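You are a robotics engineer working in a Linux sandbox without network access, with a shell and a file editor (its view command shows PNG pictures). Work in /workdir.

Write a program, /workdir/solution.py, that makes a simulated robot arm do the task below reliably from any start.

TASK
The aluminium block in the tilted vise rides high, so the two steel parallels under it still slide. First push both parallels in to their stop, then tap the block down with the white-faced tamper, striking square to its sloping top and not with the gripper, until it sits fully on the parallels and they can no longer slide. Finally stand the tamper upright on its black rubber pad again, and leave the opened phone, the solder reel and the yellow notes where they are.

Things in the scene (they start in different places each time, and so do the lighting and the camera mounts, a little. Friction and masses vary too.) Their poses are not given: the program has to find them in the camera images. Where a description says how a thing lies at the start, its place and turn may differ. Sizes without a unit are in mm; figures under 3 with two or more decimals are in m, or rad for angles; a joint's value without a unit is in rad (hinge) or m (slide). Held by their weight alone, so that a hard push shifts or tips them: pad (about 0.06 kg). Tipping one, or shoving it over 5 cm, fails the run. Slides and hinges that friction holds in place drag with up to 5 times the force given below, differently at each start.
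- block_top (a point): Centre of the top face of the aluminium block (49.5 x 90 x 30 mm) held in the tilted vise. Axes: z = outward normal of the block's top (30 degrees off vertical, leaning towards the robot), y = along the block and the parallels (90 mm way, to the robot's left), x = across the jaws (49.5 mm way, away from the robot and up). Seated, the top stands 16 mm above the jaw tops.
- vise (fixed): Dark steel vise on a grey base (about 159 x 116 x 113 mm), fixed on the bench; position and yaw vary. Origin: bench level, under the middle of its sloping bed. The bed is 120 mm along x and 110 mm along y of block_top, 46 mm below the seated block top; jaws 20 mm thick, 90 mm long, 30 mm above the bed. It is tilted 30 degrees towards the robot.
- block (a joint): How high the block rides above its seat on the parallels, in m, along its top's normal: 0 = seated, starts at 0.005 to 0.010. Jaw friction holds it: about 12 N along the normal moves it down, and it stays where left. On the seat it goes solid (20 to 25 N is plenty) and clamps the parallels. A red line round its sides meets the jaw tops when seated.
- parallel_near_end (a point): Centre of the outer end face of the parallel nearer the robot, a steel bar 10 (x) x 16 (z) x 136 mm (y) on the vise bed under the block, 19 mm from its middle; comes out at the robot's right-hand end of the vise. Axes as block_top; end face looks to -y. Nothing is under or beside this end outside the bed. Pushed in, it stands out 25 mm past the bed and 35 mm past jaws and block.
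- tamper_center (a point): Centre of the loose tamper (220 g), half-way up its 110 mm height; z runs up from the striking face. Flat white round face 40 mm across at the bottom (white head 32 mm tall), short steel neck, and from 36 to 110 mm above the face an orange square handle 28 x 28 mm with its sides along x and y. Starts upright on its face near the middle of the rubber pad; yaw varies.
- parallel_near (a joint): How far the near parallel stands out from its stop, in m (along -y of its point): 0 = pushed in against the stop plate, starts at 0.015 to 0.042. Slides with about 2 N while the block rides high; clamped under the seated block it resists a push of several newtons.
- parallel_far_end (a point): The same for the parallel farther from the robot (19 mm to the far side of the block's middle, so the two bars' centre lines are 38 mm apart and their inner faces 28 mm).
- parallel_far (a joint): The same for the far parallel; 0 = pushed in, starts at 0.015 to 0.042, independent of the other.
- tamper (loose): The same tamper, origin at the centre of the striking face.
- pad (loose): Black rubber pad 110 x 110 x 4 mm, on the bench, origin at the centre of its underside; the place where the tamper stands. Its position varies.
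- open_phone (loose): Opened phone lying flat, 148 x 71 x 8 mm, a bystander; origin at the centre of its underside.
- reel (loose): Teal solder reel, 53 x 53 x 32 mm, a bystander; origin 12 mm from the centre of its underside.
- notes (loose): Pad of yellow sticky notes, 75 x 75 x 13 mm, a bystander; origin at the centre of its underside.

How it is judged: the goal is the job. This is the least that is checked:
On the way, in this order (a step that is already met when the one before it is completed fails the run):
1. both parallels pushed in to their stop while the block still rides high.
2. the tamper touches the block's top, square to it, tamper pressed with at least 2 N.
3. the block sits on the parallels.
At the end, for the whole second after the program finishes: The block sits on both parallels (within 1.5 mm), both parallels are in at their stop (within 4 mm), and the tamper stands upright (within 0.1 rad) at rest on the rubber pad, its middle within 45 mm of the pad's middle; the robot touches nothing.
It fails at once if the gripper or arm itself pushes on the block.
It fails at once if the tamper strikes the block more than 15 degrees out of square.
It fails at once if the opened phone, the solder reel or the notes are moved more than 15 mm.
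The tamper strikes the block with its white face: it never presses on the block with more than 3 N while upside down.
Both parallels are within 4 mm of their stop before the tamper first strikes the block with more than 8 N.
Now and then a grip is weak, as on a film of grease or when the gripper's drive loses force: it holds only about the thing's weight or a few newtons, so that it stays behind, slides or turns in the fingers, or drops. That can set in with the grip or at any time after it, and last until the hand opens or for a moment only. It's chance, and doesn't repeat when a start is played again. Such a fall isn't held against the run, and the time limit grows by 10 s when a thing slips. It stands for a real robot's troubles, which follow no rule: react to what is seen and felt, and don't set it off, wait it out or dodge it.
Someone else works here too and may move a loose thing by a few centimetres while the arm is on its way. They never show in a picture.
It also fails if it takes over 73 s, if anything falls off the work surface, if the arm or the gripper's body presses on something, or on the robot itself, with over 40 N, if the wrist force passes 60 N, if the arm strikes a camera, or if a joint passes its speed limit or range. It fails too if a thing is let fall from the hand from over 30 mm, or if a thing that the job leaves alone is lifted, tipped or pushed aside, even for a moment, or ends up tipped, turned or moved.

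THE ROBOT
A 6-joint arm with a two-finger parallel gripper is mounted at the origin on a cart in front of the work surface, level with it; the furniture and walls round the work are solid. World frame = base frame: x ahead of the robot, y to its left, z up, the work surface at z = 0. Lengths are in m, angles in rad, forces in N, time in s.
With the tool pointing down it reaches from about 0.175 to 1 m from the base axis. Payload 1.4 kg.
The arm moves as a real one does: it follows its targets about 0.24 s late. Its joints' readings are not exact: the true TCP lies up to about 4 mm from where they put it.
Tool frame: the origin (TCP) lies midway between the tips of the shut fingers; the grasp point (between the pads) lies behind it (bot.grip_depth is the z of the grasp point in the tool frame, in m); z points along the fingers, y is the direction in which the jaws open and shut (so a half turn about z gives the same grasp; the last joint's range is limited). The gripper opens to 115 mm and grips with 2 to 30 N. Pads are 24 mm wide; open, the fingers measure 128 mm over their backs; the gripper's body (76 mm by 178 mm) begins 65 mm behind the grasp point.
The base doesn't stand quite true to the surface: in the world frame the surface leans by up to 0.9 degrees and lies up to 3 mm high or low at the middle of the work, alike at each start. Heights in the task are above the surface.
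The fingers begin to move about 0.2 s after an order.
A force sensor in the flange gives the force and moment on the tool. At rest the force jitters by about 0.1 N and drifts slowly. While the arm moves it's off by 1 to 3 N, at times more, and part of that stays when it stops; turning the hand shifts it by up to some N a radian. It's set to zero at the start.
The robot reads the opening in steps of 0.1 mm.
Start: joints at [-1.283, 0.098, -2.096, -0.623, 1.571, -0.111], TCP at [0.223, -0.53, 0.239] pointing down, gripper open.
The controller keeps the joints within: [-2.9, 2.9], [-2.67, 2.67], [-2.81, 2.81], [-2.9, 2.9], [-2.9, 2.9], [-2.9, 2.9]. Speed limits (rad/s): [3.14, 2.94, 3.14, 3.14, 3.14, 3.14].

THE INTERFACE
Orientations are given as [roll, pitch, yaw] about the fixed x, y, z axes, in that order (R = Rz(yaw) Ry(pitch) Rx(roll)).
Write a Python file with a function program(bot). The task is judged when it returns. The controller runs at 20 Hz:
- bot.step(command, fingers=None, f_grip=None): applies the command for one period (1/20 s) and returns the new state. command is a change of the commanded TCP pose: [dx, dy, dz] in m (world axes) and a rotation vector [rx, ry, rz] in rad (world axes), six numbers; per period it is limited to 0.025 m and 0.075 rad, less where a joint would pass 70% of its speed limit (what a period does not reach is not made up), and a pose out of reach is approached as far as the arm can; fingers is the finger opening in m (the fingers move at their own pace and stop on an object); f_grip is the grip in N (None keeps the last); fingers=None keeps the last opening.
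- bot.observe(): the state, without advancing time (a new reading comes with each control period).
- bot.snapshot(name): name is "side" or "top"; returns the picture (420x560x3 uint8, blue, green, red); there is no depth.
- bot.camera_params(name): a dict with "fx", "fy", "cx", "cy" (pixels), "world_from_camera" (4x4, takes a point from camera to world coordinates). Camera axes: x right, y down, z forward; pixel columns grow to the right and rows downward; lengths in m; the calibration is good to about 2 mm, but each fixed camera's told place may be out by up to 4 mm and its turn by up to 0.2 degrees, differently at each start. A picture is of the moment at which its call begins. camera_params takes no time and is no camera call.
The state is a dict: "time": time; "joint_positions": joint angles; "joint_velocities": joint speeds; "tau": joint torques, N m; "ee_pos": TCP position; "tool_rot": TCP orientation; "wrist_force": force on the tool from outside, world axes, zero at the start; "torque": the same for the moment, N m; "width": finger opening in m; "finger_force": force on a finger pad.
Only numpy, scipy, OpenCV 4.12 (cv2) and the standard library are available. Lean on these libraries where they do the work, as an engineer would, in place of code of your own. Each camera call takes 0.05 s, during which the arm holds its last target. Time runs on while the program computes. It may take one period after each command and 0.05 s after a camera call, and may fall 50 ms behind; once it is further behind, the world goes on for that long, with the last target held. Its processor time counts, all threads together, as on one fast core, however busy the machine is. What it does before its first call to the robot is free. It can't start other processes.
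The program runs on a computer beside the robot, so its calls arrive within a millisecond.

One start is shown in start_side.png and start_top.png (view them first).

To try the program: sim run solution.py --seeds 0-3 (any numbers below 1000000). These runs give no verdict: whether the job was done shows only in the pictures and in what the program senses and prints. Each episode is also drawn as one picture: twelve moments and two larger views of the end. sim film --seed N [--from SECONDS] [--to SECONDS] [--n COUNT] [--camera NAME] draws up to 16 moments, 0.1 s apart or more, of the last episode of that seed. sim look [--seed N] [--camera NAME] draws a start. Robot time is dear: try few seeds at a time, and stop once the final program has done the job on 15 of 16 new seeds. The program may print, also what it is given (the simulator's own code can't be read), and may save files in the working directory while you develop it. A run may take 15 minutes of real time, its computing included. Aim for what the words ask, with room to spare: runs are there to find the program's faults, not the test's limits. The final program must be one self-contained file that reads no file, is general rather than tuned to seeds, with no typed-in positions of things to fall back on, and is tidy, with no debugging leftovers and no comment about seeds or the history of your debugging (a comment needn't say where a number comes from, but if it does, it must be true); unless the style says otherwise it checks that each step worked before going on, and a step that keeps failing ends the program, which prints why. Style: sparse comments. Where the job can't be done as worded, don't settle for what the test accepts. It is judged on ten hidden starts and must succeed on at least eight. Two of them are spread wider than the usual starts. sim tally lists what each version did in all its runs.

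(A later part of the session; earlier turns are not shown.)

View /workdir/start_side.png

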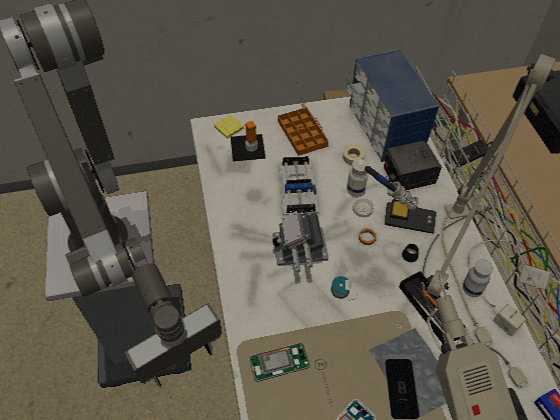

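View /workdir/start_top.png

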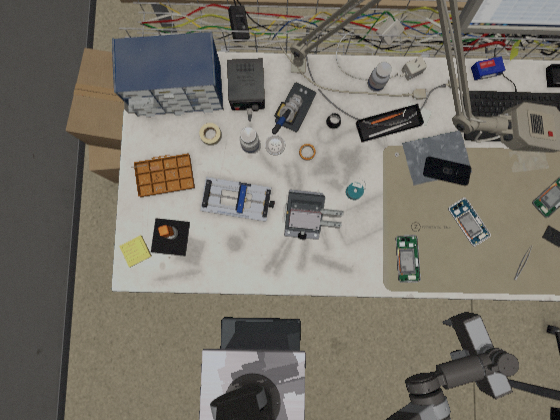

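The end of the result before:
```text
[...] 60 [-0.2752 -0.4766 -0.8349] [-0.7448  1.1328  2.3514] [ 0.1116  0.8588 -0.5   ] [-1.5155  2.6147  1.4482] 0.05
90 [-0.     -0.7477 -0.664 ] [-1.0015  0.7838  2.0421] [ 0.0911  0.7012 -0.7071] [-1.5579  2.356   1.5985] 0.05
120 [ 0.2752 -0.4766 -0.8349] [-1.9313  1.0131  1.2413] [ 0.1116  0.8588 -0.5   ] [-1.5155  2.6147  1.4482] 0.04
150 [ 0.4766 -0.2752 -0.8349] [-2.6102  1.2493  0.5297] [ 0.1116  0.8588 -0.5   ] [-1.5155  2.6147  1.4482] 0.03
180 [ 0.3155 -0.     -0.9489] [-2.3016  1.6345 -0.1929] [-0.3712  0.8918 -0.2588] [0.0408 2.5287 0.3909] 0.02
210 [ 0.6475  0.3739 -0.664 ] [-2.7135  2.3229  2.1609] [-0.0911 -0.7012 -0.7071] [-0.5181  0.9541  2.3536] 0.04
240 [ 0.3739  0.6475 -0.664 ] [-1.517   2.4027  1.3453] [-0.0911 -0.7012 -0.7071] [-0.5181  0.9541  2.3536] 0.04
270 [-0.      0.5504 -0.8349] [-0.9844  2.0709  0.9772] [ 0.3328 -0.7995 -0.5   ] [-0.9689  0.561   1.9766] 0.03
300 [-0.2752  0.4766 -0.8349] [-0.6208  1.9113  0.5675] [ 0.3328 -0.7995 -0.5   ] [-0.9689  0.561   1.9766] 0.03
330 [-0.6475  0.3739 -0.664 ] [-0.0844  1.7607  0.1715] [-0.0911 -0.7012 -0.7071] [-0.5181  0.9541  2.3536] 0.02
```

```bash
cd /workdir; cat solution.py dev_tail.py > dev.py; sim run dev.py --seeds 0-5
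```

```text
seed 0: ran (35.81 s, 0.81 s of it while the program computed)
  peaks (forces smoothed over 0.04 s; joint_speed as a share of its limit): {'wrist_N': 34.02, 'joint_speed': 0.55}
  printed:
    r_415286
      0.0 find_vise (array([ 0.5129, -0.2054, -0.2971]), array([ 0.5083, -0.2029, -0.3004]))
      0.0 find_pad [0.4766 0.2779 0.004 ]
      0.0 find_standing [0.4704 0.2937] 0.08 0.86
      6.0 push_bar -88.8
      9.6 push_bar -88.3
     10.2 find_standing [0.4705 0.2936] 0.09 0.86
     13.2 fit_tamper [0.1 1.  0. ] turn 0.00 ov 0.87
     16.1 fit_tamper [0.1 1.8 0.3] turn 0.07 ov 0.94
     16.1 pick w 32.4 f 27.6
     19.6 fit_tamper [-1.  -2.6  2.3] turn -0.01 ov 0.96
     27.0 seat_block sunk 10.2
     30.3 find_pad [0.4736 0.2749 0.004 ]
     30.3 fit_tamper [0.3 0.6 2.1] turn 0.08 ov 0.89
     34.0 release [0.4775 0.2779 0.0055]
     34.3 find_pad [0.4736 0.2749 0.004 ]
     34.3 find_standing [0.4756 0.2778] -0.02 0.89
    done: parallels home, block seated, tamper on its pad
    taps 10.9/11N 8.5/12N 6.1/12N 3.7/11N 3.0/24N 2.9/33N 2.8/34N
seed 1: ran (41.46 s, 0.76 s of it while the program computed)
  peaks (forces smoothed over 0.04 s; joint_speed as a share of its limit): {'wrist_N': 29.43, 'joint_speed': 0.58}
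  printed:
    r_417529
      0.0 find_vise (array([ 0.5402, -0.1599,  0.2713]), array([ 0.5453, -0.167 ,  0.2659]))
      0.0 find_pad [0.4757 0.1956 0.004 ]
      0.0 find_standing [0.4854 0.1778] 1.23 0.88
      6.5 push_bar -88.7
     10.1 push_bar -88.5
     10.6 find_standing [0.4854 0.1778] 1.22 0.88
     14.0 fit_tamper [0.6 0.6 0. ] turn 0.00 ov 0.88
     16.9 fit_tamper [-0.2  1.3 -0.7] turn -0.07 ov 0.97
     16.9 pick w 28.1 f 29.5
     22.5 fit_tamper [ 0.3 -1.5  4.2] turn -0.02 ov 0.95
     30.6 seat_block sunk 7.9
     35.9 find_pad [0.4757 0.1956 0.004 ]
     35.9 fit_tamper [-0.3  0.9  0.4] turn -0.07 ov 0.94
     39.7 release [0.4766 0.1951 0.0051]
     40.0 find_pad [0.4757 0.1956 0.004 ]
     40.0 find_standing [0.4743 0.1963] -0.14 0.90
    done: parallels home, block seated, tamper on its pad
    taps 8.0/10N 6.2/11N 4.3/11N 2.4/11N 1.9/23N 1.9/25N 1.9/25N
seed 2: ran (38.92 s, 0.82 s of it while the program computed)
  peaks (forces smoothed over 0.04 s; joint_speed as a share of its limit): {'wrist_N': 32.49, 'joint_speed': 0.63}
  printed:
    r_402112
      0.0 find_vise (array([ 0.4995, -0.2149, -0.2427]), array([ 0.4999, -0.2094, -0.2475]))
      0.0 find_pad [0.5107 0.2369 0.004 ]
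      0.0 find_standing [0.5182 0.2344] -0.65 0.85
      5.9 push_bar -92.0
      9.3 push_bar -91.8
      9.9 find_standing [0.5179 0.2345] 0.77 0.85
     13.2 fit_tamper [0.3 0.2 0. ] turn 0.00 ov 0.86
     16.1 fit_tamper [-0.1  1.6  1.8] turn -0.00 ov 0.96
     16.1 pick w 28.9 f 29.2
     21.7 fit_tamper [-5.   0.2  3. ] turn 0.05 ov 0.95
     28.5 seat_block sunk 7.7
     33.3 find_pad [0.5107 0.2369 0.004 ]
     33.3 fit_tamper [-0.4 -0.9  0.7] turn -0.03 ov 0.95
     37.1 release [0.5114 0.2365 0.0051]
     37.4 find_pad [0.5107 0.2369 0.004 ]
     37.4 find_standing [0.5117 0.2372] -0.13 0.86
    done: parallels home, block seated, tamper on its pad
    taps 9.4/12N 7.2/12N 4.9/12N 3.9/26N 3.8/30N 3.8/30N
seed 3: ran (35.46 s, 0.66 s of it while the program computed)
  peaks (forces smoothed over 0.04 s; joint_speed as a share of its limit): {'wrist_N': 26.44, 'joint_speed': 0.59}
  printed:
    r_417584
      0.0 find_vise (array([ 0.5683, -0.1378,  0.0506]), array([ 0.5701, -0.1395,  0.0496]))
      0.0 find_pad [0.4812 0.1694 0.004 ]
      0.0 find_standing [0.509  0.1869] -0.15 0.83
      6.6 push_bar -83.8
     10.6 push_bar -83.7
     11.2 find_standing [0.5089 0.1869] -0.15 0.84
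     14.0 fit_tamper [-0.2  0.9  0. ] turn 0.00 ov 0.86
     16.9 fit_tamper [0.6 1.3 1.4] turn 0.02 ov 0.97
     16.9 pick w 28.1 f 29.8
     19.9 fit_tamper [ 1.4  3.1 -1.4] turn -0.02 ov 0.96
     27.0 seat_block sunk 7.5
     29.9 find_pad [0.4812 0.1664 0.004 ]
     29.9 fit_tamper [1.5 1.3 3.5] turn 0.06 ov 0.96
     33.7 release [0.4821 0.169  0.0054]
     34.0 find_pad [0.4812 0.1664 0.004 ]
     34.0 find_standing [0.4803 0.1699] -0.13 0.87
    done: parallels home, block seated, tamper on its pad
    taps 7.9/11N 6.0/11N 4.0/12N 2.3/15N 2.1/26N 2.1/26N
seed 4: ran (56.13 s, 1.08 s of it while the program computed)
  peaks (forces smoothed over 0.04 s; joint_speed as a share of its limit): {'wrist_N': 37.06, 'joint_speed': 0.52}
  printed:
    r_419303
      0.0 find_vise (array([ 0.5593, -0.1546, -0.254 ]), array([ 0.5621, -0.1579, -0.2613]))
      0.0 find_pad [0.4817 0.0317 0.004 ]
      0.0 find_standing [0.4923 0.024 ] -0.16 0.84
      6.2 push_bar -86.4
     10.1 push_bar -85.8
     10.6 find_standing [0.4921 0.0242] -0.16 0.86
     13.2 fit_tamper [-1.6 -1.3  0. ] turn 0.00 ov 0.82
     16.1 fit_tamper [-5.4  0.2  5. ] turn 0.03 ov 0.97
     16.1 pick w 27.8 f 30.0
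     19.4 fit_tamper [ 0.4 -3.1  6.3] turn -0.05 ov 0.98
     31.9 seat_block sunk 7.2
     35.1 find_pad [0.4817 0.0317 0.004 ]
     35.1 fit_tamper [-4.8  0.6  4.2] turn 0.00 ov 0.96
     39.0 release [ 0.4656 -0.0027  0.0056]
     39.2 find_pad [0.4817 0.0287 0.004 ]
     39.2 find_standing [ 0.4524 -0.0116] -0.13 0.87
     39.5 find_standing [ 0.4527 -0.0115] -0.12 0.87
     41.0 find_standing [ 0.4537 -0.0111] -0.11 0.88
     42.5 fit_tamper [-0.9 -0.4  0. ] turn 0.00 ov 0.87
    the fingers did not close flat on the handle; trying again
     46.7 find_pad [0.4817 0.0317 0.004 ]
     46.7 find_standing [ 0.4425 -0.0152] -0.49 0.85
     46.9 find_standing [ 0.4423 -0.0155] -0.48 0.85
     48.6 find_standing [ 0.4432 -0.0157] -0.52 0.82
     50.1 fit_tamper [-0.9 -0.2  0. ] turn 0.00 ov 0.85
    the fingers did not close flat on the handle; trying again
     54.3 find_pad [0.4817 0.0317 0.004 ]
     54.3 find_standing [ 0.4119 -0.0387] -0.11 0.00
     54.5 find_standing [ 0.4265 -0.1376] -0.11 0.69
     54.5 find_fallen (array([ 0.4373, -0.046 ,  0.0028]), array([-0.1068, -0.9758,  0.191 ]), array([-0.9816,  0.0057])) 0.93
    stopped: the tamper lies where the hand cannot take it
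    taps 6.8/6N 6.4/12N 5.3/12N 4.2/12N 3.1/12N 2.0/12N 0.9/12N -0.2/12N -0.8/18N -0.9/23N -0.9/24N
seed 5: ran (34.04 s, 0.79 s of it while the program computed)
  peaks (forces smoothed over 0.04 s; joint_speed as a share of its limit): {'wrist_N': 29.52, 'joint_speed': 0.64}
  printed:
    r_393165
      0.0 find_vise (array([ 0.5565, -0.2322, -0.1375]), array([ 0.5571, -0.2302, -0.124 ]))
      0.0 find_pad [0.4178 0.1608 0.004 ]
      0.0 find_standing [0.3983 0.1713] -0.17 0.84
      6.1 push_bar -88.2
      9.8 push_bar -87.9
     10.4 find_standing [0.3984 0.1711] -0.16 0.85
     13.1 fit_tamper [-0.8  0.9  0. ] turn 0.00 ov 0.86
     16.0 fit_tamper [-4.   0.8  2.8] turn 0.01 ov 0.95
     16.0 pick w 30.5 f 28.3
     19.1 fit_tamper [-1.2 -2.5  4. ] turn -0.07 ov 0.97
     25.4 seat_block sunk 6.2
     28.5 find_pad [0.4178 0.1608 0.004 ]
     28.5 fit_tamper [-3.5  0.7  4.7] turn -0.01 ov 0.96
     32.2 release [0.4188 0.1601 0.0054]
     32.5 find_pad [0.4178 0.1608 0.004 ]
     32.5 find_standing [0.4146 0.1616] -0.16 0.86
    done: parallels home, block seated, tamper on its pad
    taps 6.2/11N 4.1/12N 2.0/13N 1.9/24N 1.8/27N
seed 0 drawn, picture: /workdir/pics/film_15_0.png
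seed 1 drawn, picture: /workdir/pics/film_15_1.png
seed 2 drawn, picture: /workdir/pics/film_15_2.png
seed 3 drawn, picture: /workdir/pics/film_15_3.png
seed 4 drawn, picture: /workdir/pics/film_15_4.png
seed 5 drawn, picture: /workdir/pics/film_15_5.png
6 run
```

```bash
cd /workdir; cat > a2.py <<'E'
import pickle,sys,numpy as np
np.set_printoptions(precision=2,suppress=True,linewidth=220)
L=pickle.load(open(f'data/{sys.argv[1]}.pkl','rb'))['log']; a,b,n=map(float,sys.argv[2:5])
p=L[0][1]['ee_pos'].copy()
for i,(c,s) in enumerate(L):
    p+=c[:3]
    if a<=s['time']<=b and i%n==0: print('%.2f'%s['time'],np.round(p*1e3),np.round(s['ee_pos']*1e3,1),s['joint_positions'],np.round(s['wrist_force'],1),s['torque'],'%.1f %.1f'%(s['width']*1e3,s['finger_force']))
E
python3 a2.py r_419303 15.5 22 4; python3 a2.py r_419303 30 39 4; echo;  python3 a2.py r_417529 16.5 23 6
```

View /workdir/pics/film_15_4.png

```text
15.60 [492.  24.  71.] [492.   23.5  59.8] [-0.08  0.36 -2.4  -1.18  1.57  1.64] [ 0.7  2.8 -0.8] [ 0.08 -0.2  -0.02] 27.8 30.0
15.80 [492.  24.  79.] [491.3  23.5  68.9] [-0.08  0.33 -2.4  -1.15  1.57  1.64] [-0.6  3.1 -2.5] [ 0.1  -0.01 -0.01] 27.8 30.0
16.00 [492.  24.  79.] [492.6  23.4  79. ] [-0.08  0.3  -2.39 -1.13  1.57  1.64] [-0.4  2.6 -3.2] [ 0.09 -0.01 -0.  ] 27.8 30.0
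16.30 [492.  24.  89.] [491.9  23.4  78.9] [-0.08  0.3  -2.39 -1.12  1.57  1.64] [-1.   2.4 -3.4] [0.07 0.03 0.01] 27.8 30.0
16.50 [492.  24. 153.] [490.   23.6  89.5] [-0.08  0.27 -2.39 -1.07  1.57  1.64] [-0.3  2.8 -4.4] [ 0.08  0.01 -0.02] 27.8 30.0
16.70 [492.  24. 207.] [492.5  23.4 142.6] [-0.08  0.12 -2.37 -0.91  1.57  1.64] [ 2.   2.  -3.9] [ 0.06 -0.03 -0.01] 27.8 30.0
16.90 [492.  22. 209.] [495.8  23.1 197.6] [-0.08 -0.01 -2.33 -0.77  1.57  1.65] [-0.2  2.9 -0.4] [ 0.07  0.01 -0.01] 27.8 30.0
17.10 [492.  13. 209.] [493.4  21.6 208.6] [-0.08 -0.03 -2.32 -0.73  1.57  1.67] [-0.   3.  -2.5] [ 0.14 -0.   -0.02] 27.8 30.0
17.30 [492.  -3. 208.] [492.1  13.1 207.6] [-0.1  -0.04 -2.34 -0.76  1.56  1.73] [-0.9  4.3 -2.6] [ 0.14  0.05 -0.  ] 27.8 30.0
17.50 [492. -24. 207.] [492.2  -1.4 207.5] [-0.13 -0.04 -2.37 -0.83  1.56  1.85] [ 0.1  5.  -2.3] [ 0.17  0.05 -0.01] 27.8 30.0
17.70 [492. -48. 206.] [492.5 -21.1 207.5] [-0.17 -0.04 -2.41 -0.94  1.56  2.01] [ 0.5  5.9 -3. ] [0.22 0.16 0.03] 27.8 30.0
17.90 [492. -73. 205.] [492.7 -44.2 206.5] [-0.22 -0.03 -2.45 -1.07  1.56  2.2 ] [-0.   7.6 -4.8] [0.25 0.23 0.05] 27.8 30.0
18.10 [493. -96. 204.] [492.9 -68.6 205.2] [-0.27  0.   -2.49 -1.21  1.58  2.4 ] [ 1.3  6.  -3.3] [0.26 0.3  0.1 ] 27.8 30.0
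18.30 [ 493. -116.  203.] [492.9 -91.9 204. ] [-0.32  0.04 -2.51 -1.35  1.6   2.59] [ 0.8  5.4 -6. ] [0.27 0.36 0.1 ] 27.8 30.0
18.50 [ 493. -130.  203.] [ 492.7 -112.1  202.8] [-0.37  0.08 -2.53 -1.47  1.62  2.76] [ 2.   7.3 -4.1] [0.28 0.42 0.12] 27.8 30.0
18.70 [ 493. -137.  202.] [ 490.6 -131.5  201.8] [-0.42  0.12 -2.55 -1.57  1.65  2.86] [ 2.4  8.2 -3.4] [0.33 0.45 0.18] 27.8 30.0
18.90 [ 493. -138.  194.] [ 484.9 -151.4  201.9] [-0.48  0.14 -2.56 -1.61  1.69  2.89] [ 2.7  6.  -2.8] [0.26 0.47 0.12] 27.8 30.0
19.10 [ 493. -138.  187.] [ 483.7 -158.4  197.7] [-0.5   0.17 -2.56 -1.66  1.7   2.89] [ 3.8  7.3 -3.4] [0.28 0.48 0.17] 27.8 30.0
19.30 [ 493. -138.  187.] [ 482.3 -158.9  187.5] [-0.5   0.2  -2.56 -1.69  1.7   2.89] [ 3.8  7.3 -3.9] [0.3  0.49 0.17] 27.8 30.0
19.60 [ 496. -139.  181.] [ 482.9 -159.6  188.6] [-0.5   0.2  -2.56 -1.7   1.7   2.89] [ 3.3  7.9 -3. ] [0.33 0.48 0.19] 27.8 30.0
19.80 [ 502. -141.  170.] [ 485.2 -160.9  183.5] [-0.5   0.22 -2.56 -1.72  1.7   2.89] [ 2.3  8.  -3.2] [0.31 0.5  0.18] 27.8 30.0
20.00 [ 502. -141.  169.] [ 489.7 -163.   172.4] [-0.5   0.27 -2.54 -1.74  1.7   2.89] [ 3.8  6.9 -3.9] [0.28 0.49 0.15] 27.8 30.0
20.20 [ 503. -141.  169.] [ 491.1 -163.2  170.8] [-0.5   0.28 -2.54 -1.75  1.7   2.89] [ 3.3  7.3 -3.1] [0.29 0.49 0.16] 27.8 30.0
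20.40 [ 504. -141.  167.] [ 492.1 -163.4  171. ] [-0.5   0.28 -2.54 -1.76  1.7   2.89] [ 3.7  7.7 -3.4] [0.31 0.49 0.18] 27.8 30.0
20.60 [ 505. -142.  165.] [ 492.9 -163.8  168.4] [-0.5   0.29 -2.54 -1.76  1.7   2.89] [ 3.5  7.3 -3.2] [0.3  0.48 0.17] 27.8 30.0
20.80 [ 506. -142.  163.] [ 494.  -164.2  166.2] [-0.5   0.3  -2.53 -1.77  1.7   2.89] [ 3.   7.1 -2.9] [0.28 0.49 0.17] 27.8 30.0
21.00 [ 507. -142.  161.] [ 495.  -164.7  164.2] [-0.5   0.31 -2.53 -1.78  1.7   2.89] [ 2.3  7.9 -3.1] [0.3  0.5  0.18] 27.8 30.0
21.20 [ 508. -143.  158.] [ 496.1 -165.1  162.1] [-0.5   0.32 -2.53 -1.78  1.7   2.89] [ 2.6  7.6 -2.9] [0.31 0.5  0.19] 27.8 30.0
21.40 [ 510. -143.  156.] [ 497.2 -165.6  160. ] [-0.5   0.33 -2.52 -1.79  1.7   2.89] [ 2.8  7.6 -3.4] [0.31 0.49 0.18] 27.8 30.0
21.60 [ 511. -143.  154.] [ 498.3 -166.   158. ] [-0.5   0.34 -2.52 -1.79  1.7   2.89] [ 2.7  7.8 -2.7] [0.32 0.49 0.2 ] 27.8 30.0
21.80 [ 501. -162.  156.] [ 499.5 -166.5  156.7] [-0.5   0.35 -2.52 -1.8   1.7   2.89] [-3.5 10.4  5.7] [0.49 0.86 0.2 ] 27.8 30.0
22.00 [ 501. -167.  153.] [ 494.5 -178.6  155.7] [-0.53  0.35 -2.52 -1.79  1.72  2.89] [ 3.8  7.9 -3.5] [0.27 0.53 0.16] 27.8 30.0
30.00 [ 505. -168.  145.] [ 491.4 -190.5  151.9] [-0.56  0.36 -2.51 -1.8   1.73  2.85] [ 3.6  6.9 -3.4] [0.27 0.48 0.15] 27.8 30.0
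30.20 [ 506. -168.  145.] [ 492.9 -191.4  148. ] [-0.56  0.38 -2.51 -1.81  1.73  2.85] [ 3.3  8.  -3.9] [0.3  0.48 0.18] 27.8 30.0
30.40 [ 506. -168.  145.] [ 493.8 -192.   148. ] [-0.56  0.38 -2.51 -1.82  1.73  2.85] [-11.5  12.9  13.2] [0.97 1.38 0.49] 27.8 30.0
30.60 [ 502. -167.  151.] [ 493.7 -192.   148. ] [-0.56  0.38 -2.51 -1.82  1.73  2.85] [-0.1  9.7  3.3] [0.46 0.36 0.29] 27.8 30.0
30.80 [ 503. -167.  149.] [ 491.7 -190.8  151. ] [-0.56  0.36 -2.51 -1.8   1.73  2.85] [ 3.4  7.8 -2.8] [0.3  0.49 0.19] 27.8 30.0
31.00 [ 506. -168.  145.] [ 491.8 -190.8  150.4] [-0.56  0.37 -2.51 -1.81  1.73  2.85] [ 2.3  7.5 -3.9] [0.3  0.52 0.18] 27.8 30.0
31.20 [ 506. -168.  145.] [ 493.7 -192.   147.9] [-0.56  0.38 -2.51 -1.82  1.73  2.85] [-11.9  12.2  13.8] [0.91 1.41 0.46] 27.8 30.0
31.40 [ 502. -167.  151.] [ 493.8 -192.1  148. ] [-0.56  0.38 -2.51 -1.82  1.73  2.85] [-13.2  12.6  14.4] [1.   1.52 0.52] 27.8 30.0
31.60 [ 502. -167.  151.] [ 492.6 -191.4  148.6] [-0.56  0.37 -2.51 -1.81  1.73  2.85] [ 3.3  7.3 -3.9] [0.3  0.52 0.16] 27.8 30.0
31.80 [ 491. -164.  171.] [ 490.2 -190.3  152.6] [-0.56  0.35 -2.52 -1.8   1.73  2.85] [ 3.3  7.5 -5.2] [0.31 0.5  0.18] 27.8 30.0
32.00 [ 488. -163.  186.] [ 481.8 -188.2  167.4] [-0.56  0.29 -2.54 -1.75  1.74  2.84] [ 3.8  7.1 -3.3] [0.3  0.51 0.19] 27.8 30.0
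32.20 [ 488. -163.  202.] [ 477.  -186.9  184.9] [-0.57  0.21 -2.55 -1.69  1.74  2.84] [ 3.3  8.3 -4. ] [0.32 0.52 0.21] 27.8 30.0
32.40 [ 487. -157.  202.] [ 476.3 -186.5  201.1] [-0.57  0.15 -2.55 -1.63  1.74  2.83] [ 3.5  7.7 -3.5] [0.27 0.48 0.19] 27.8 30.0
32.60 [ 487. -142.  203.] [ 475.3 -180.5  201.1] [-0.55  0.13 -2.55 -1.59  1.73  2.79] [ 2.   6.8 -3.1] [0.29 0.5  0.16] 27.8 30.0
32.80 [ 486. -121.  204.] [ 475.  -167.2  201.8] [-0.52  0.09 -2.55 -1.52  1.7   2.7 ] [ 2.4  7.9 -2.9] [0.27 0.48 0.15] 27.8 30.0
33.00 [485. -95. 205.] [ 474.6 -147.2  202.7] [-0.47  0.05 -2.54 -1.41  1.67  2.56] [ 1.9  6.4 -3.9] [0.26 0.39 0.11] 27.8 30.0
33.20 [485. -66. 206.] [ 474.1 -122.2  203.9] [-0.41 -0.   -2.53 -1.28  1.64  2.39] [ 2.1  6.9 -4.4] [0.27 0.33 0.1 ] 27.8 30.0
33.40 [484. -37. 207.] [473.4 -94.2 205.1] [-0.34 -0.05 -2.5  -1.14  1.61  2.21] [ 0.5  5.7 -5. ] [0.23 0.3  0.07] 27.8 30.0
33.60 [483. -11. 208.] [472.7 -65.8 206.4] [-0.28 -0.08 -2.47 -1.01  1.58  2.03] [-1.3  5.5 -4.1] [0.17 0.2  0.03] 27.8 30.0
33.80 [482.  10. 209.] [471.9 -39.4 207.5] [-0.22 -0.09 -2.44 -0.89  1.57  1.86] [-0.2  4.7 -3.2] [0.17 0.1  0.02] 27.8 30.0
34.00 [482.  25. 209.] [471.1 -17.5 208.5] [-0.17 -0.09 -2.4  -0.79  1.57  1.72] [-0.2  3.1 -3.2] [ 0.15  0.04 -0.  ] 27.8 30.0
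34.20 [482.  31. 209.] [470.5  -2.1 209.8] [-0.14 -0.09 -2.38 -0.72  1.57  1.62] [-0.1  2.5 -2.7] [ 0.11  0.02 -0.01] 27.8 30.0
34.40 [482.  32. 188.] [470.5   5.7 210.4] [-0.12 -0.09 -2.36 -0.69  1.57  1.57] [-0.9  2.4 -2.7] [ 0.1   0.01 -0.01] 27.8 30.0
34.60 [482.  32. 122.] [473.6   7.3 192.4] [-0.12 -0.05 -2.38 -0.76  1.57  1.55] [ 0.9  2.8 -0.3] [ 0.07 -0.02 -0.  ] 27.8 30.0
34.80 [482.  32.  87.] [472.4   7.7 135.5] [-0.12  0.1  -2.42 -0.93  1.57  1.55] [-0.8  3.5 -3.2] [ 0.07 -0.03 -0.01] 27.8 30.0
35.00 [482.  32.  87.] [468.4   8.1  93.9] [-0.12  0.21 -2.44 -1.05  1.57  1.55] [ 0.4  2.4 -3. ] [ 0.1  -0.02 -0.01] 27.8 30.0
35.30 [482.  32.  86.] [471.5   8.   90.3] [-0.12  0.23 -2.44 -1.09  1.57  1.55] [-0.2  2.  -2.4] [ 0.06 -0.02  0.  ] 27.8 30.0
35.50 [482.  32.  77.] [471.1   8.1  88.1] [-0.12  0.24 -2.44 -1.1   1.57  1.55] [-0.3  2.8 -2.2] [ 0.08 -0.02 -0.  ] 27.8 30.0
35.70 [482.  32.  71.] [470.6   8.2  79.9] [-0.12  0.26 -2.44 -1.12  1.57  1.55] [-0.1  2.9 -2.8] [ 0.09 -0.01 -0.02] 27.8 30.0
35.90 [482.  32.  71.] [469.7   8.3  72.5] [-0.12  0.29 -2.44 -1.14  1.57  1.55] [-0.2  2.7 -2. ] [0.09 0.   0.  ] 27.8 30.0
36.10 [482.  32.  70.] [470.4   8.2  72.3] [-0.12  0.29 -2.44 -1.14  1.57  1.55] [-0.2  3.3 -2.3] [ 0.09 -0.01 -0.02] 27.8 30.0
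36.30 [482.  32.  68.] [470.6   8.2  71.6] [-0.12  0.29 -2.44 -1.15  1.57  1.55] [ 0.4  2.9 -2.1] [ 0.1  -0.03 -0.04] 27.8 30.0
36.50 [482.  32.  65.] [470.4   8.2  69.1] [-0.12  0.3  -2.44 -1.16  1.57  1.55] [ 0.4  2.2 -2.6] [ 0.06 -0.02 -0.  ] 27.8 30.0
36.70 [482.  32.  63.] [470.3   8.2  66.7] [-0.12  0.31 -2.44 -1.16  1.57  1.55] [-0.1  2.6 -3. ] [ 0.07 -0.   -0.01] 27.8 30.0
36.90 [482.  32.  60.] [470.4   8.2  64.3] [-0.12  0.31 -2.44 -1.17  1.57  1.55] [ 0.2  2.4 -2.6] [ 0.07 -0.02 -0.01] 27.8 30.0
37.10 [482.  32.  58.] [470.4   8.2  61.9] [-0.12  0.32 -2.44 -1.18  1.57  1.55] [ 0.4  2.3 -3.4] [ 0.07 -0.04 -0.02] 27.8 30.0
37.30 [482.  32.  56.] [470.6   8.2  59.9] [-0.12  0.33 -2.44 -1.19  1.57  1.55] [-14.4   3.6  21.7] [ 0.36  3.14 -0.02] 27.9 30.0
37.50 [471.   8.  60.] [468.5   2.   60. ] [-0.13  0.33 -2.45 -1.2   1.57  1.53] [0.9 4.8 3.2] [ 0.72 -0.32  0.03] 27.8 30.0
37.70 [471.   8.  60.] [460.5 -11.6  60.2] [-0.16  0.31 -2.47 -1.19  1.57  1.51] [ 0.3  3.2 -2.4] [ 0.14 -0.08 -0.01] 27.8 30.0
37.90 [471.   8.  60.] [459.8 -14.6  61. ] [-0.17  0.31 -2.47 -1.19  1.57  1.5 ] [-0.2  1.9 -0.8] [0.05 0.   0.01] 45.1 0.0
38.10 [471.   8.  60.] [459.5 -15.1  61.1] [-0.17  0.31 -2.47 -1.19  1.57  1.5 ] [-0.1  2.2 -0. ] [ 0.07 -0.01 -0.01] 72.8 0.0
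38.30 [471.   8.  60.] [459.3 -15.2  61.1] [-0.17  0.31 -2.47 -1.19  1.57  1.5 ] [-0.2  1.7 -0.1] [ 0.05 -0.01 -0.  ] 74.9 0.0
38.50 [471.   8.  80.] [459.  -15.3  61.9] [-0.17  0.31 -2.47 -1.19  1.57  1.5 ] [-0.2  2.7 -0.3] [ 0.07 -0.02 -0.02] 75.1 0.0
38.70 [471.   8. 124.] [457.3 -15.   78.4] [-0.17  0.25 -2.47 -1.12  1.57  1.5 ] [-0.9  1.9 -1.6] [ 0.06  0.   -0.01] 75.1 0.0
38.90 [471.   8. 154.] [459.2 -15.4 117.6] [-0.17  0.12 -2.46 -0.99  1.57  1.5 ] [-0.9  2.2 -0.5] [ 0.09  0.   -0.03] 75.1 0.0

16.63 [485. 178.  78.] [485.  176.8  72.6] [ 0.23  0.35 -2.34 -1.12  1.57  2.15] [-4.1 -0.3 -2.1] [-0.01  0.   -0.06] 28.1 29.5
17.03 [485. 178.  81.] [485.2 176.9  78.9] [ 0.23  0.34 -2.33 -1.1   1.57  2.15] [-4.1 -1.2 -2. ] [-0.01  0.01 -0.04] 28.1 29.5
17.33 [485. 178. 171.] [483.3 176.4  99. ] [ 0.23  0.28 -2.33 -1.02  1.57  2.15] [-4.5 -1.7 -5.2] [-0.02  0.01 -0.04] 28.1 29.5
17.63 [485. 177. 209.] [488.5 177.7 188. ] [ 0.23  0.07 -2.28 -0.78  1.57  2.15] [-4.5 -1.2 -1.1] [-0.01 -0.01 -0.06] 28.1 29.5
17.93 [485. 171. 209.] [485.6 175.8 208.3] [ 0.22  0.02 -2.27 -0.72  1.57  2.12] [-4.1  0.2 -1.9] [ 0.    0.04 -0.08] 28.1 29.5
18.23 [485. 156. 209.] [484.8 166.8 208.7] [ 0.21  0.01 -2.28 -0.73  1.57  2.02] [-3.6 -0.7 -1.4] [ 0.01  0.02 -0.04] 28.1 29.5
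18.53 [484. 135. 209.] [484.3 150.9 208.5] [ 0.18 -0.01 -2.31 -0.76  1.57  1.82] [-3.  -0.7 -0.7] [-0.    0.04 -0.04] 28.1 29.5
18.83 [483. 107. 208.] [483.7 128.1 208. ] [ 0.13 -0.02 -2.35 -0.82  1.58  1.54] [-1.7 -0.1 -1.1] [-0.04  0.06 -0.01] 28.1 29.5
19.13 [482.  75. 207.] [482.9  99.5 207.5] [ 0.06 -0.04 -2.39 -0.88  1.59  1.18] [-0.6 -0.6 -2. ] [-0.04  0.1  -0.02] 28.1 29.5
19.43 [481.  39. 207.] [482.1  66.4 206.8] [-0.01 -0.06 -2.43 -0.96  1.61  0.76] [ 1.2  2.2 -1.4] [-0.04  0.14  0.04] 28.1 29.5
19.73 [480.   1. 206.] [481.1  30.2 206.1] [-0.1  -0.06 -2.47 -1.04  1.65  0.3 ] [ 1.   3.5 -0.7] [-0.04  0.15  0.05] 28.1 29.5
20.03 [479. -37. 205.] [480.2  -7.6 206.4] [-0.2  -0.06 -2.51 -1.12  1.69 -0.19] [ 0.1  6.5 -0.6] [-0.06  0.2   0.11] 28.1 29.5
20.33 [478. -73. 204.] [479.1 -45.1 205.5] [-0.3  -0.05 -2.53 -1.19  1.74 -0.67] [-0.3  8.5 -0.9] [-0.08  0.26  0.17] 28.1 29.5
20.63 [ 477. -106.  204.] [478.1 -80.7 204.8] [-0.4  -0.03 -2.54 -1.24  1.8  -1.13] [-2.6  8.9 -0.8] [-0.1   0.3   0.16] 28.1 29.5
20.93 [ 476. -135.  203.] [ 476.9 -112.8  203.9] [-0.49  0.   -2.54 -1.28  1.86 -1.55] [-3.8 10.  -1.2] [-0.1   0.33  0.17] 28.1 29.5
21.23 [ 476. -157.  203.] [ 475.6 -139.8  202.9] [-0.56  0.03 -2.54 -1.31  1.91 -1.89] [-7.3 11.  -2.3] [-0.09  0.39  0.19] 28.1 29.5
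21.53 [ 475. -173.  202.] [ 475.  -160.9  202.4] [-0.61  0.05 -2.53 -1.33  1.95 -2.16] [-7.5 11.  -1.9] [-0.1   0.46  0.16] 28.1 29.5
21.83 [ 475. -181.  202.] [ 474.6 -175.   202.1] [-0.65  0.06 -2.52 -1.34  1.97 -2.34] [-8.  10.7 -2. ] [-0.11  0.46  0.16] 28.1 29.5
22.13 [ 475. -182.  189.] [ 474.9 -181.6  202.6] [-0.66  0.07 -2.52 -1.35  1.98 -2.42] [-8.4 10.3 -3.5] [-0.12  0.48  0.16] 28.1 29.5
22.43 [ 475. -182.  187.] [ 474.9 -182.5  188.5] [-0.66  0.12 -2.52 -1.39  1.99 -2.43] [-8.7  9.8 -3.6] [-0.11  0.52  0.18] 28.1 29.5
22.83 [ 479. -181.  180.] [ 475.6 -183.1  188.4] [-0.67  0.13 -2.52 -1.41  1.99 -2.44] [-8.4 10.1 -2.7] [-0.12  0.47  0.17] 28.1 29.5
```

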